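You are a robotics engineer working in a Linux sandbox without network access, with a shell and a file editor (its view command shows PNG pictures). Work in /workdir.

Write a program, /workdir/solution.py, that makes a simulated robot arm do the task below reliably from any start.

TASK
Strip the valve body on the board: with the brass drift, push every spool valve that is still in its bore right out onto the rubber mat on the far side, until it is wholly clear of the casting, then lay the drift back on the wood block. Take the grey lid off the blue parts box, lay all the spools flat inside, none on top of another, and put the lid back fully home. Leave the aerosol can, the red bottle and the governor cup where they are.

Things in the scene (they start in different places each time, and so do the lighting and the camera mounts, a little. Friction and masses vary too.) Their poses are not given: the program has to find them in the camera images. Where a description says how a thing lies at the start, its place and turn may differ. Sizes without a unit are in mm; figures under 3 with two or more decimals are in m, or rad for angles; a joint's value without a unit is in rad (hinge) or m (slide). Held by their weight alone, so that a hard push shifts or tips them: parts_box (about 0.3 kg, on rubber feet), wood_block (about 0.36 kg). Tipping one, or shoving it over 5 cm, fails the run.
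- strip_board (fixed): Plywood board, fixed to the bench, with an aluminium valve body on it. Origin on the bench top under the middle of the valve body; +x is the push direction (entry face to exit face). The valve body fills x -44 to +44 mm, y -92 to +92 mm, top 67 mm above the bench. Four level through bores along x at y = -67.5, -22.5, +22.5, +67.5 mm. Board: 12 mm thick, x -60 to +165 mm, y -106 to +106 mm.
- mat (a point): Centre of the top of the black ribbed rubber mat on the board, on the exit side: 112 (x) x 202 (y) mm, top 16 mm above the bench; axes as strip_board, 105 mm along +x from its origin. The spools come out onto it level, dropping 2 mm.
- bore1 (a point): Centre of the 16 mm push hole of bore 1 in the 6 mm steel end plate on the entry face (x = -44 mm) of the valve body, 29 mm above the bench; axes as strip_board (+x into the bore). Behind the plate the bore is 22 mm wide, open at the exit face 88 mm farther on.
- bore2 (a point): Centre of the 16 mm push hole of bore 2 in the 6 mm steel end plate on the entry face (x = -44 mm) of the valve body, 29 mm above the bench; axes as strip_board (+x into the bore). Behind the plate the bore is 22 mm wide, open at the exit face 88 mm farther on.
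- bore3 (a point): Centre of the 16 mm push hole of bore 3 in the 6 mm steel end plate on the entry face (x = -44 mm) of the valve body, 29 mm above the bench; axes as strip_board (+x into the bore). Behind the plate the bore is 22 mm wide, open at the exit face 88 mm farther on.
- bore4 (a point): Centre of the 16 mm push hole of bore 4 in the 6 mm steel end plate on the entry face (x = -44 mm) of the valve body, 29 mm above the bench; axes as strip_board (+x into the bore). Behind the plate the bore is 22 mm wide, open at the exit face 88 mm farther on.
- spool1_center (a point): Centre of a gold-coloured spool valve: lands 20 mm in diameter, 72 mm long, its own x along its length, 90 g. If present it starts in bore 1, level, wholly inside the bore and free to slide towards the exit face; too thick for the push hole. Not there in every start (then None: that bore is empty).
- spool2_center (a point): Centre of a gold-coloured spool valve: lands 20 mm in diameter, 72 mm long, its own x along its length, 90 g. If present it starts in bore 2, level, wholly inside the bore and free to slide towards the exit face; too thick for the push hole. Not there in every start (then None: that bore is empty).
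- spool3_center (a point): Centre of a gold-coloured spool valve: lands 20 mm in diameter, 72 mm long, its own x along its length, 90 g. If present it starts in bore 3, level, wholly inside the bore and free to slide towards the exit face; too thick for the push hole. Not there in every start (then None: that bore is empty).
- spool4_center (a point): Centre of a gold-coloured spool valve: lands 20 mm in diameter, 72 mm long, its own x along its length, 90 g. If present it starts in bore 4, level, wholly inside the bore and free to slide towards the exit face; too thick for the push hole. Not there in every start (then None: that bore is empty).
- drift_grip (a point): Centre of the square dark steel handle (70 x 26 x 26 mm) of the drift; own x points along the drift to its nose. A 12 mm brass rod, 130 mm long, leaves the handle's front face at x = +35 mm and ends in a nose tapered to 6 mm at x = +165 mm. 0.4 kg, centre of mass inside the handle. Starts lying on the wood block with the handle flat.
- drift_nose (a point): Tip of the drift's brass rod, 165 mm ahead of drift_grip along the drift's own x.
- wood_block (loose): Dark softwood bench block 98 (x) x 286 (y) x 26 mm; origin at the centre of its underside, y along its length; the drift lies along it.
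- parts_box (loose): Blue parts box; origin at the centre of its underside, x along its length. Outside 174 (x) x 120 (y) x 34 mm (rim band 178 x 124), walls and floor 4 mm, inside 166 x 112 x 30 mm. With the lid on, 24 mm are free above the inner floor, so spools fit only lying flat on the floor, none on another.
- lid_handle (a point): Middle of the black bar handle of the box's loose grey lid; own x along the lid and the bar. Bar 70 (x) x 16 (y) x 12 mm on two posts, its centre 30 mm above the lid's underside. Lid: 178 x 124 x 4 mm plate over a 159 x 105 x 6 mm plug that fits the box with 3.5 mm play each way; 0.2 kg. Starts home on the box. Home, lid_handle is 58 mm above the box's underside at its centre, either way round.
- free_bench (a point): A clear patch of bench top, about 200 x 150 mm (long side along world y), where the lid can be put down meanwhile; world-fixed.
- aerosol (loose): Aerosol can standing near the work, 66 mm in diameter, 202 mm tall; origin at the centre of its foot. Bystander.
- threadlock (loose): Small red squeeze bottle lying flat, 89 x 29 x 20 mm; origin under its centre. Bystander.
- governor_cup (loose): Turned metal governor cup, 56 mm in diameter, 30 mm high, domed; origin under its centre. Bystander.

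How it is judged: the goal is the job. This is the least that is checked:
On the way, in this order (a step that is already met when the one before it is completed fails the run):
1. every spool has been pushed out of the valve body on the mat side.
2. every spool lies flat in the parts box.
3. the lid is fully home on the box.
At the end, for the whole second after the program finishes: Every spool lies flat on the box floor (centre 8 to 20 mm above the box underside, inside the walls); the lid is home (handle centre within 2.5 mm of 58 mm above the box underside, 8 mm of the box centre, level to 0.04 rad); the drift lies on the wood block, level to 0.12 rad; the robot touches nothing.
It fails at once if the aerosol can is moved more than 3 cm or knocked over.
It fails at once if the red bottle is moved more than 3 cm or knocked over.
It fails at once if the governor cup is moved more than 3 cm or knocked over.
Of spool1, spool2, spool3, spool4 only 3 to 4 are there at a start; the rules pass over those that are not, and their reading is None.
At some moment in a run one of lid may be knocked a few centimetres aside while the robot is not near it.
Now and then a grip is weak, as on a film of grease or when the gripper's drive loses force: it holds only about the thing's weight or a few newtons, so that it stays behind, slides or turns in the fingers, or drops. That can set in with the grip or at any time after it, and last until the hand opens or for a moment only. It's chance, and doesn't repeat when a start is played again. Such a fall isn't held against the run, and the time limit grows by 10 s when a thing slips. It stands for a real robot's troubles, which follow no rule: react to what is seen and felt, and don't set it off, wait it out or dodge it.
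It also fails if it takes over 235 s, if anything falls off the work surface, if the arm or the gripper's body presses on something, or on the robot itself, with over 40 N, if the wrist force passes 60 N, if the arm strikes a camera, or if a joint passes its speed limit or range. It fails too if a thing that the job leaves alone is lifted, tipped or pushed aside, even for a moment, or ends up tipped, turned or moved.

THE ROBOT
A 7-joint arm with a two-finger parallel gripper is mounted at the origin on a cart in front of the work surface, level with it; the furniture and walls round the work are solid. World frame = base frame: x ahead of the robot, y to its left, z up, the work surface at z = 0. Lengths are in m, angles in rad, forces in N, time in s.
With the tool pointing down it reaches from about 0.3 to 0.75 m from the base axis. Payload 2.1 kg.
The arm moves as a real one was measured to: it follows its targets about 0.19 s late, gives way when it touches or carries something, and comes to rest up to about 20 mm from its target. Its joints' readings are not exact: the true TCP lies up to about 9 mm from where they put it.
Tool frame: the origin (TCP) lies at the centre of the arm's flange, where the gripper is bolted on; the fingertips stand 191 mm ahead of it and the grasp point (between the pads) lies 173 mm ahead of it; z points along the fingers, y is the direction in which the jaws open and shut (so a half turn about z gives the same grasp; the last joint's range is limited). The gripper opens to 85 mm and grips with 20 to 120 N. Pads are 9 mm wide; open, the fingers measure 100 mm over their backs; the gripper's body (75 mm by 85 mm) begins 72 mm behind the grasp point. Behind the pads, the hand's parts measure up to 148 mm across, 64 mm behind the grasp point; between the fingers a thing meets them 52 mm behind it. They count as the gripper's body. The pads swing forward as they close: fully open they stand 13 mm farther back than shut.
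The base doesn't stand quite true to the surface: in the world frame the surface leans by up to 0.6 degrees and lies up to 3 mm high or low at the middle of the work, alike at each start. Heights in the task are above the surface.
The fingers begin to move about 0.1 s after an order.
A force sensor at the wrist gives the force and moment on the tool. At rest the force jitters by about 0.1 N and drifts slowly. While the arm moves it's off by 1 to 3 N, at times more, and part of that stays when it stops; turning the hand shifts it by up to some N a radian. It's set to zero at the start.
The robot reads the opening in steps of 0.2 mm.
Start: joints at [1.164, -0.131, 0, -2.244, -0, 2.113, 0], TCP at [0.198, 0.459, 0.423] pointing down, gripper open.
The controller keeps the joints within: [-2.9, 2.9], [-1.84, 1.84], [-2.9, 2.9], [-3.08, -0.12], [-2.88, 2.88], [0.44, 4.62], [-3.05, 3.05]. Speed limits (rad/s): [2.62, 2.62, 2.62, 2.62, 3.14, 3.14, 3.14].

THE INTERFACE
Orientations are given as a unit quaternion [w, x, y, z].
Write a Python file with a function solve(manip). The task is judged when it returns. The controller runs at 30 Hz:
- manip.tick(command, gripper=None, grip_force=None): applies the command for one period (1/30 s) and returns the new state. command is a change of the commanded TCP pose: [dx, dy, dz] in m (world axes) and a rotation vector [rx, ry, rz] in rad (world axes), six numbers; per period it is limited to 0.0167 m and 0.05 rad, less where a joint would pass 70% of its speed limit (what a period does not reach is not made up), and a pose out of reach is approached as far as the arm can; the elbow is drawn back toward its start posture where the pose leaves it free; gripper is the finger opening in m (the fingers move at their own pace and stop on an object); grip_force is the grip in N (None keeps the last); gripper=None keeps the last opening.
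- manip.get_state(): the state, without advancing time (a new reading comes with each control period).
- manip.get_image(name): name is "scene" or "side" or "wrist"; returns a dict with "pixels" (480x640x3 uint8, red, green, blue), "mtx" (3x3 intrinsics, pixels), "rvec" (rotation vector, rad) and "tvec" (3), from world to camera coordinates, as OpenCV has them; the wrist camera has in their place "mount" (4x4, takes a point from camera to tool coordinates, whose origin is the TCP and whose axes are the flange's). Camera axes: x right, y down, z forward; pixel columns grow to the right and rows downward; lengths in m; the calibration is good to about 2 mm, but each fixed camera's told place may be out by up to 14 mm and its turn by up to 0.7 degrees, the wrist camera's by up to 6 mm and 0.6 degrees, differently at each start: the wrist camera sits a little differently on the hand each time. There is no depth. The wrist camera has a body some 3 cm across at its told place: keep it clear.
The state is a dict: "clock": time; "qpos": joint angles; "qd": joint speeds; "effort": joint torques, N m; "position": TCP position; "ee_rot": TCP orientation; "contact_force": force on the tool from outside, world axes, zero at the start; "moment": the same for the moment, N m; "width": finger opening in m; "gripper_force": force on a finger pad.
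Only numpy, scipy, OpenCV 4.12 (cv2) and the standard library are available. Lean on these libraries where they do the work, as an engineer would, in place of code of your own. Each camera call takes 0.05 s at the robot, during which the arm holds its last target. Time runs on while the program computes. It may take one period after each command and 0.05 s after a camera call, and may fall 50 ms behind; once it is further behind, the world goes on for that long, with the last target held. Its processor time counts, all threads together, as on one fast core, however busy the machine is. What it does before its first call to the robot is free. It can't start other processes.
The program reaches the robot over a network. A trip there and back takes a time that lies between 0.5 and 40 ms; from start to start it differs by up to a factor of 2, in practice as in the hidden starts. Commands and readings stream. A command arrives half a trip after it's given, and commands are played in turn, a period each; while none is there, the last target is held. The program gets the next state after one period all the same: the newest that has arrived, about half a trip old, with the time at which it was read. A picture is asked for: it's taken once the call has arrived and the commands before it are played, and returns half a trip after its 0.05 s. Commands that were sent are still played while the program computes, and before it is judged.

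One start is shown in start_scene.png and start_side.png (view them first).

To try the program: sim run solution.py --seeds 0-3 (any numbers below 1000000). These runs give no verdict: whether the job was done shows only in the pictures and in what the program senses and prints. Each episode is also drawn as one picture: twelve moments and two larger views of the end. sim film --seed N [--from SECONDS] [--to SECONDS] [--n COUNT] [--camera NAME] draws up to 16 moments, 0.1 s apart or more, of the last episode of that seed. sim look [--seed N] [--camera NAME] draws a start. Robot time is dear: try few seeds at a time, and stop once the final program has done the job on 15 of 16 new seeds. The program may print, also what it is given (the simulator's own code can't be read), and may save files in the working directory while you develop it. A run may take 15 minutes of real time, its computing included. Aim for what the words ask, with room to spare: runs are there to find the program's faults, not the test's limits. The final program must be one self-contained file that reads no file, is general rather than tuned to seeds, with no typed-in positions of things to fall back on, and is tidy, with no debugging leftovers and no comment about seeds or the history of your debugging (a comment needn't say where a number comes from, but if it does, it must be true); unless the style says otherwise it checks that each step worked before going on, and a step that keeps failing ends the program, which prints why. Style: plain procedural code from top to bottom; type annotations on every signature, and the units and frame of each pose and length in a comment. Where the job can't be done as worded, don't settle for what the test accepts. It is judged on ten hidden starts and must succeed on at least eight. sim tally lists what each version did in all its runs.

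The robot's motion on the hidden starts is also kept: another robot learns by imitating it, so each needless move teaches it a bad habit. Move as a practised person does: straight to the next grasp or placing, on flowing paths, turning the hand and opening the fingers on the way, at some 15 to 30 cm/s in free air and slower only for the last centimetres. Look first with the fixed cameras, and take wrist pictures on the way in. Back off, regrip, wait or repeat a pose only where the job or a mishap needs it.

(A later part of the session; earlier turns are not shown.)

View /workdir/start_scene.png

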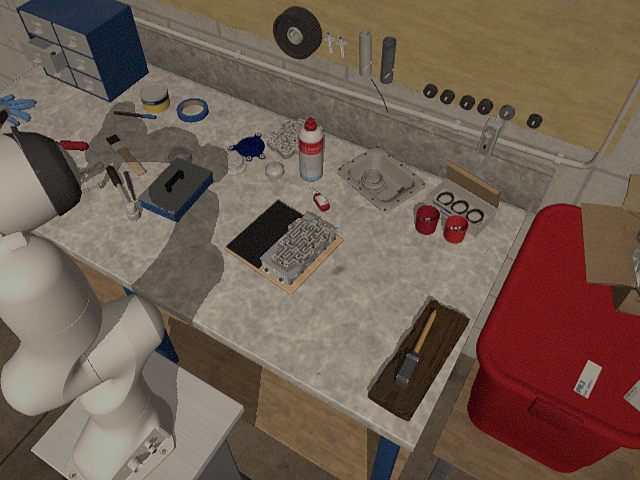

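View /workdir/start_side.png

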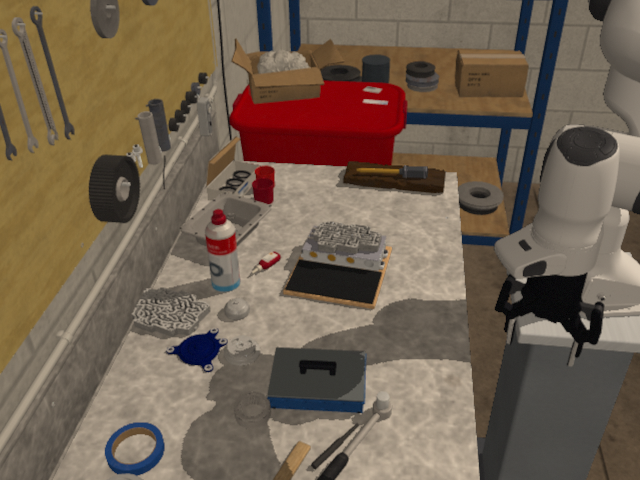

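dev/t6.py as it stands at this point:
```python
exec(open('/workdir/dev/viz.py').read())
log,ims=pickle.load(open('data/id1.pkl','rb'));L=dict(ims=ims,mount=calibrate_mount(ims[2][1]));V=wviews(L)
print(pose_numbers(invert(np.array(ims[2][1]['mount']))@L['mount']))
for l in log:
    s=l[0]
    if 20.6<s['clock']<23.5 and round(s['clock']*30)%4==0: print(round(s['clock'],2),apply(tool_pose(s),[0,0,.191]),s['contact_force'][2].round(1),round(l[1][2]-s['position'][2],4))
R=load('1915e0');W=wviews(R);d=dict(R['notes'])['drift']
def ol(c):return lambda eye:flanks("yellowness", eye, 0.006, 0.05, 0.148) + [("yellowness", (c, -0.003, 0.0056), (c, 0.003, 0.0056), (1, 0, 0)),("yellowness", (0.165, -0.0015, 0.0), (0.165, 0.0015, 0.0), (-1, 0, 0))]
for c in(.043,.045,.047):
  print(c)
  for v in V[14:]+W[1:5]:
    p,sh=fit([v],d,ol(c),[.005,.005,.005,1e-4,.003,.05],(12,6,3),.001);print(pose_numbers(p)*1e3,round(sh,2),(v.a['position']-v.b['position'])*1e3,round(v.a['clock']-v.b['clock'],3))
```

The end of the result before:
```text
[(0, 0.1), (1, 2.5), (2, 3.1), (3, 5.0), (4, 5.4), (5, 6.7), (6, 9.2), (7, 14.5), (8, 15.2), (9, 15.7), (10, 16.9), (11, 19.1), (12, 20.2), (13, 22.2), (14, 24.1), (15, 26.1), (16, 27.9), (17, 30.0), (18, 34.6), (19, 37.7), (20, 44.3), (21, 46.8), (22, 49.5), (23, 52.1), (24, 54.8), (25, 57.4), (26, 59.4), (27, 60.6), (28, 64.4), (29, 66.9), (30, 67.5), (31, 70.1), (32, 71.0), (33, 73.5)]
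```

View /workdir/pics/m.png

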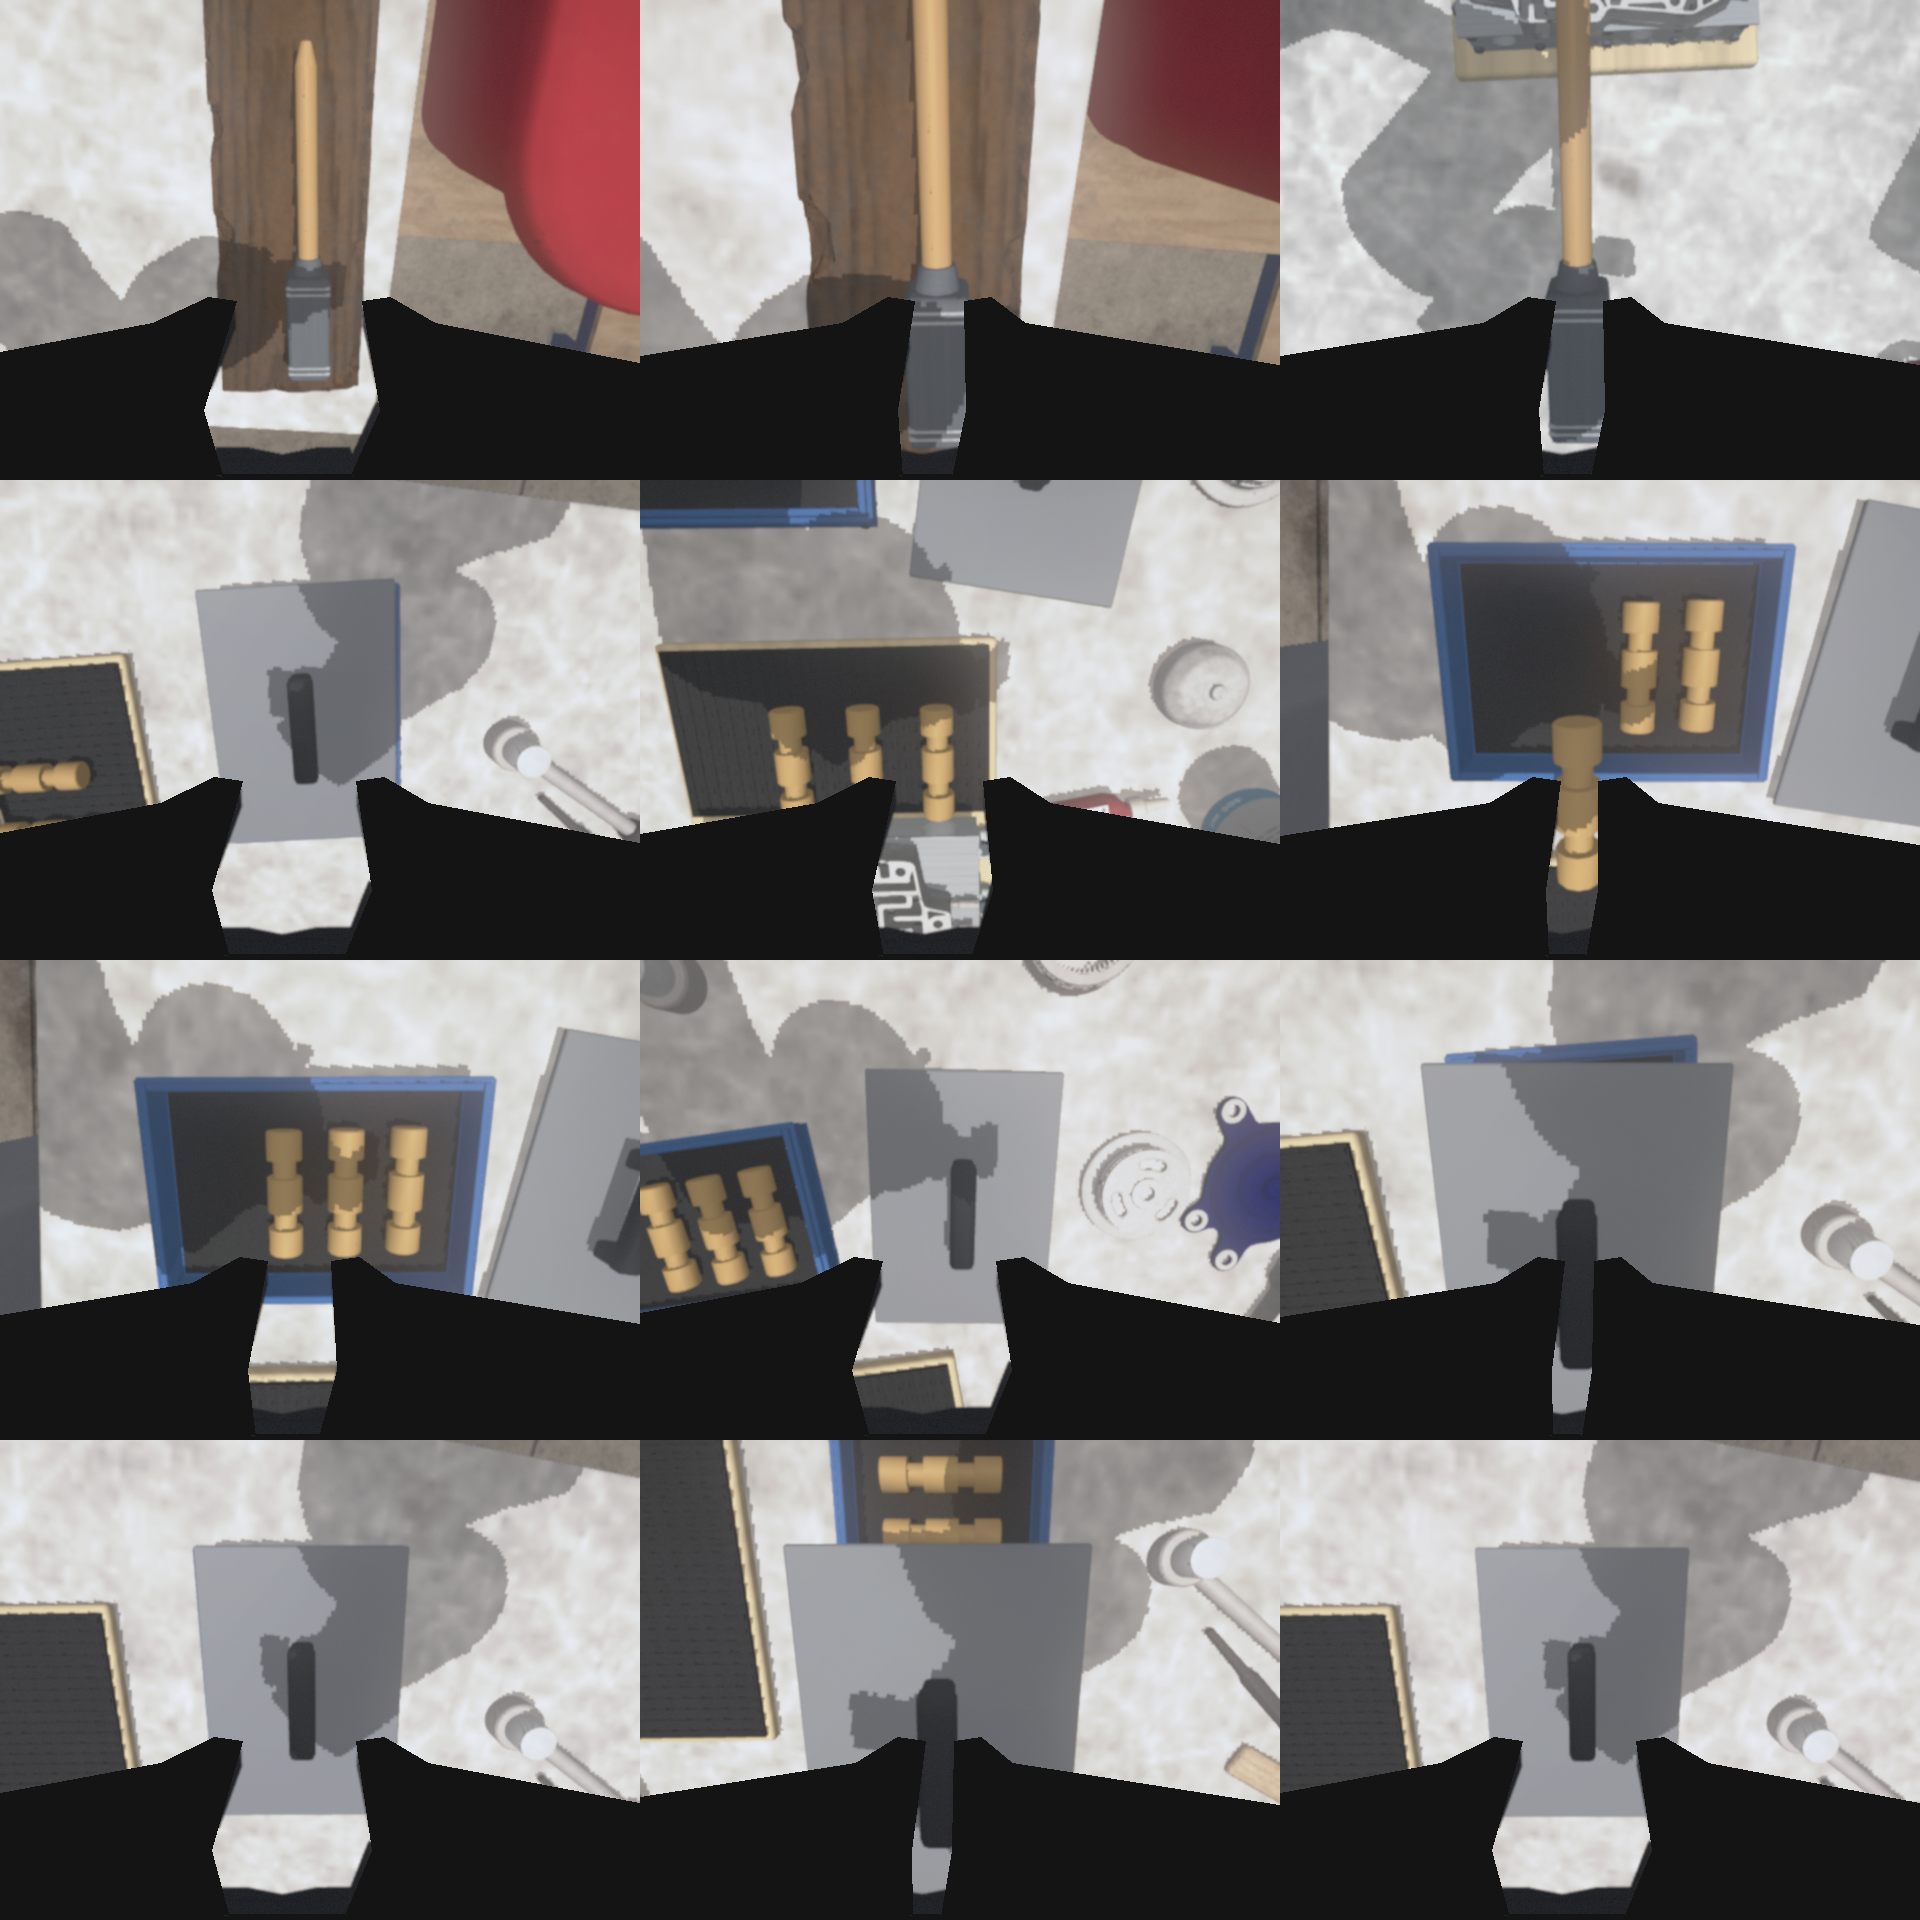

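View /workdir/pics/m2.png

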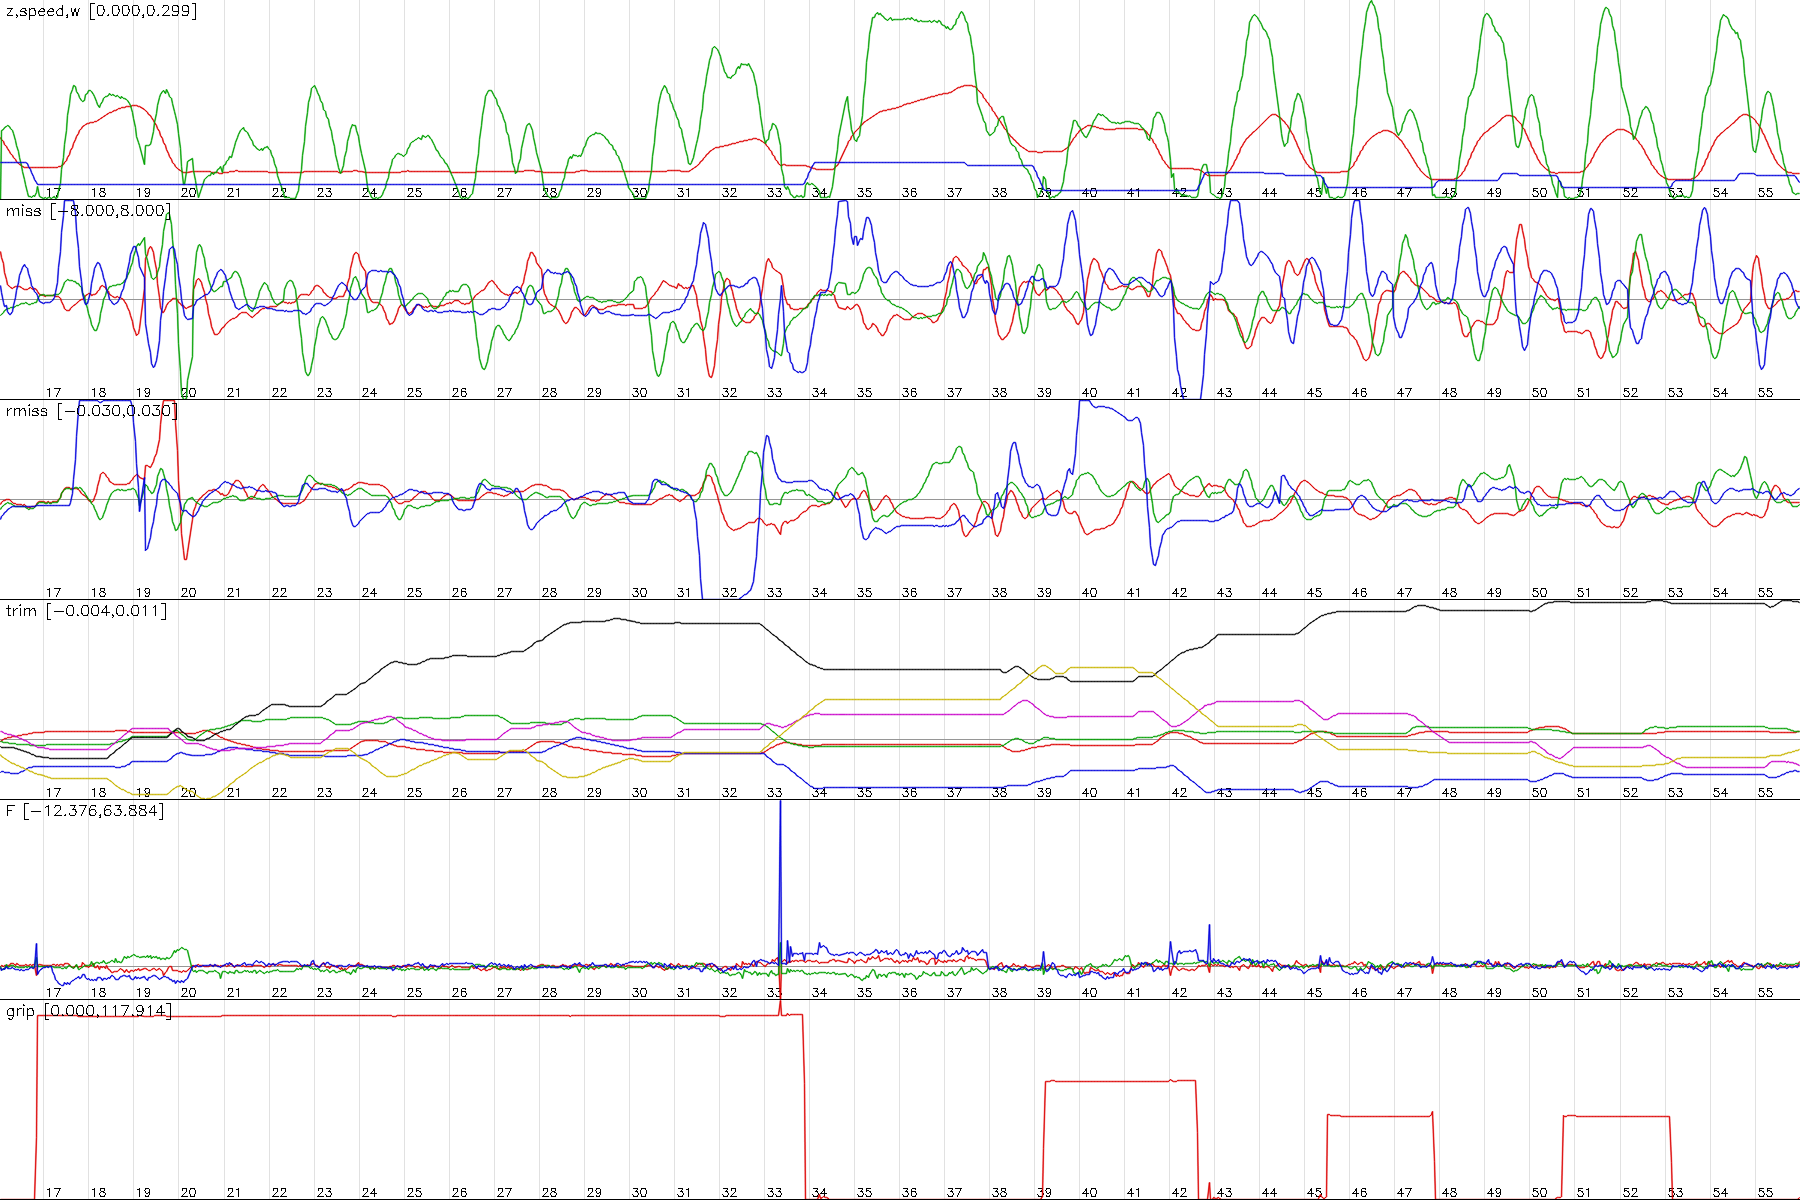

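```bash
cd /workdir; python3 - <<'E'
exec(open('/workdir/dev/viz.py').read())
L=load('1915e0');V=wviews(L)
for k in L['ticks']:
    s=k[0]
    if 6.4<s['clock']<14 and round(s['clock']*30)%4==0: print(round(s['clock'],2),s['width'],round(s['gripper_force'],1),s['contact_force'].round(1),s['moment'].round(2))
sheet([draw(V[i],[],4)[900:1900,1000:1400] for i in(5,6,10,11)],4)
E
sim tally
```

View /workdir/pics/m.png

```text
6.53 0.039109000000000005 0.0 [-0.5  7.4  0.2] [-0.02 -0.07 -0.12]
6.66 0.021593 110.5 [-0.2  7.8 -0.2] [ 0.12 -0.25 -0.14]
6.79 0.021593 110.7 [-0.3  8.4  2.9] [ 0.24 -0.27 -0.14]
6.92 0.021593 110.3 [-0.4  8.   1.1] [ 0.02 -0.2  -0.12]
7.06 0.022952 71.2 [-0.6  8.  -3.9] [ 0.07 -0.1  -0.12]
7.19 0.020989 115.3 [-1.1  8.  -5.8] [-0.04 -0.13 -0.12]
7.33 0.020989 115.4 [-1.4  6.8 -5.3] [-0.03 -0.1  -0.13]
7.46 0.020989 115.6 [-0.7  7.  -3.1] [-0.06  0.   -0.13]
7.59 0.020989 115.6 [-1.9  6.9 -3.7] [-0.09 -0.04 -0.13]
7.72 0.020989 115.6 [-1.8  6.8 -3. ] [-0.08  0.02 -0.12]
7.86 0.020989 115.6 [-3.9  8.3 -4.8] [-0.05  0.12 -0.12]
7.99 0.020989 115.6 [-4.1  8.6 -3. ] [-0.05  0.12 -0.13]
8.12 0.020989 115.6 [-2.6  7.7 -4.2] [-0.15  0.06 -0.14]
8.26 0.020989 115.6 [-5.1  7.2 -4.4] [-0.18  0.18 -0.12]
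8.39 0.020989 115.6 [-5.3  6.7 -3.6] [-0.26  0.18 -0.13]
8.53 0.020989 115.6 [-6.3  6.8 -4.5] [-0.31  0.15 -0.13]
8.66 0.020989 115.6 [-7.1  6.6 -4.4] [-0.39  0.11 -0.13]
8.79 0.020989 115.6 [-5.6  5.2 -4.5] [-0.48  0.07 -0.13]
8.93 0.020989 115.6 [-7.9  5.4 -4.8] [-0.54  0.02 -0.11]
9.06 0.020989 115.6 [-5.   4.4 -3.9] [-0.45 -0.1  -0.12]
9.32 0.020989 115.6 [-6.9  4.7 -4.1] [-0.56 -0.11 -0.1 ]
9.46 0.020989 115.6 [-6.9  5.  -4.5] [-0.61 -0.16 -0.11]
9.59 0.020989 115.6 [-7.4  5.9 -4.1] [-0.46 -0.05 -0.09]
9.72 0.020989 115.6 [-6.3  4.2 -5.4] [-0.62 -0.18 -0.12]
9.86 0.020989 115.6 [-5.8  3.5 -4.8] [-0.73 -0.2  -0.13]
9.99 0.020989 115.6 [-6.9  3.8 -5.3] [-0.76 -0.11 -0.1 ]
10.12 0.020989 115.6 [-5.9  3.2 -4. ] [-0.77 -0.16 -0.11]
10.26 0.020989 115.6 [-5.4  3.4 -3.1] [-0.67 -0.2  -0.12]
10.39 0.020989 115.6 [-6.2  4.  -4.1] [-0.63 -0.16 -0.12]
10.53 0.020989 115.6 [-6.4  3.  -2.9] [-0.52 -0.19 -0.13]
10.66 0.020989 115.6 [-7.4  4.2 -2.8] [-0.41 -0.12 -0.1 ]
10.79 0.020989 115.6 [-6.6  5.2 -3.1] [-0.45 -0.32 -0.12]
10.93 0.020989 115.7 [-5.8  3.5 -3.2] [-0.35 -0.24 -0.09]
11.06 0.020989 115.6 [-8.5  2.5 -3.3] [-0.35 -0.28 -0.08]
11.19 0.020989 115.6 [-7.1  2.5 -3.4] [-0.26 -0.27 -0.07]
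11.32 0.020989 115.6 [-6.6  3.4 -4.1] [-0.14 -0.23 -0.06]
11.46 0.020989 115.6 [-5.4  1.1 -4.5] [-0.06 -0.18 -0.06]
11.59 0.020989 115.6 [-7.2  1.3 -4.3] [ 0.   -0.15 -0.05]
11.72 0.020989 115.6 [-6.1 -1.  -3.7] [ 0.02 -0.06 -0.04]
11.86 0.020989 115.6 [-7.1  0.  -2.7] [-0.01  0.12 -0.02]
11.99 0.020989 115.6 [-5.7 -2.  -3.9] [-0.06  0.22 -0.03]
12.12 0.020989 115.6 [-4.9  0.1 -4.2] [ 0.07  0.13 -0.03]
12.26 0.020989 115.6 [-4.9  1.1 -3.6] [ 0.06  0.04 -0.03]
12.39 0.020989 115.6 [-4.1 -0.6 -4.4] [ 0.08  0.06 -0.02]
12.53 0.020989 115.6 [-5.3 -0.3 -3.6] [ 0.04  0.06 -0.01]
12.66 0.020989 115.6 [-4.7 -0.8 -3.2] [ 0.01  0.04 -0.02]
12.79 0.020989 115.6 [-5.  -1.  -3.7] [ 0.03  0.01 -0.03]
12.93 0.020989 115.6 [-3.3 -0.1 -3.5] [ 0.06 -0.01 -0.02]
13.06 0.020989 115.6 [-4.8  0.1 -4.8] [ 0.05 -0.   -0.02]
13.19 0.020989 115.6 [-4.8 -0.  -4.6] [ 0.03  0.03 -0.03]
13.32 0.020989 115.7 [-4.3 -0.3 -3.9] [-0.01 -0.01 -0.02]
13.46 0.020989 116.0 [-5.2 -0.  -1.2] [ 0.16  0.05 -0.  ]
13.59 0.020989 115.8 [-5.1 -0.3 -1.6] [ 0.12  0.06 -0.  ]
13.72 0.02265 78.5 [-4.6 -0.2 -2.4] [ 0.08 -0.06 -0.03]
13.86 0.041978 0.0 [-4.5 -0.1 -0.3] [ 0.05  0.02 -0.02]
13.99 0.054964000000000006 0.0 [-4.4 -0.3  0.2] [ 0.04  0.01 -0.03]
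version 1, dev/grab.py: 8 runs, on seeds 0-7; peak wrist force 0 N, highest fall 0 mm, largest shift of a thing to be left alone 0 mm
version 2, dev/explore.py: 1 runs, on seeds 0; peak wrist force 1 N, highest fall 0 mm, largest shift of a thing to be left alone 0 mm
version 3, dev/run.py: 1 runs, on seeds 1; peak wrist force 16 N, highest fall 0 mm, largest shift of a thing to be left alone 0 mm
version 4, dev/ident.py: 1 runs, on seeds 1; peak wrist force 17 N, highest fall 0 mm, largest shift of a thing to be left alone 0 mm
version 5, dev/run.py: 1 runs, on seeds 1; peak wrist force 29 N, highest fall 0 mm, largest shift of a thing to be left alone 0 mm
version 6, dev/run.py: 1 runs, on seeds 1; peak wrist force 18 N, highest fall 0 mm, largest shift of a thing to be left alone 0 mm
The program as it stands hasn't run.
```

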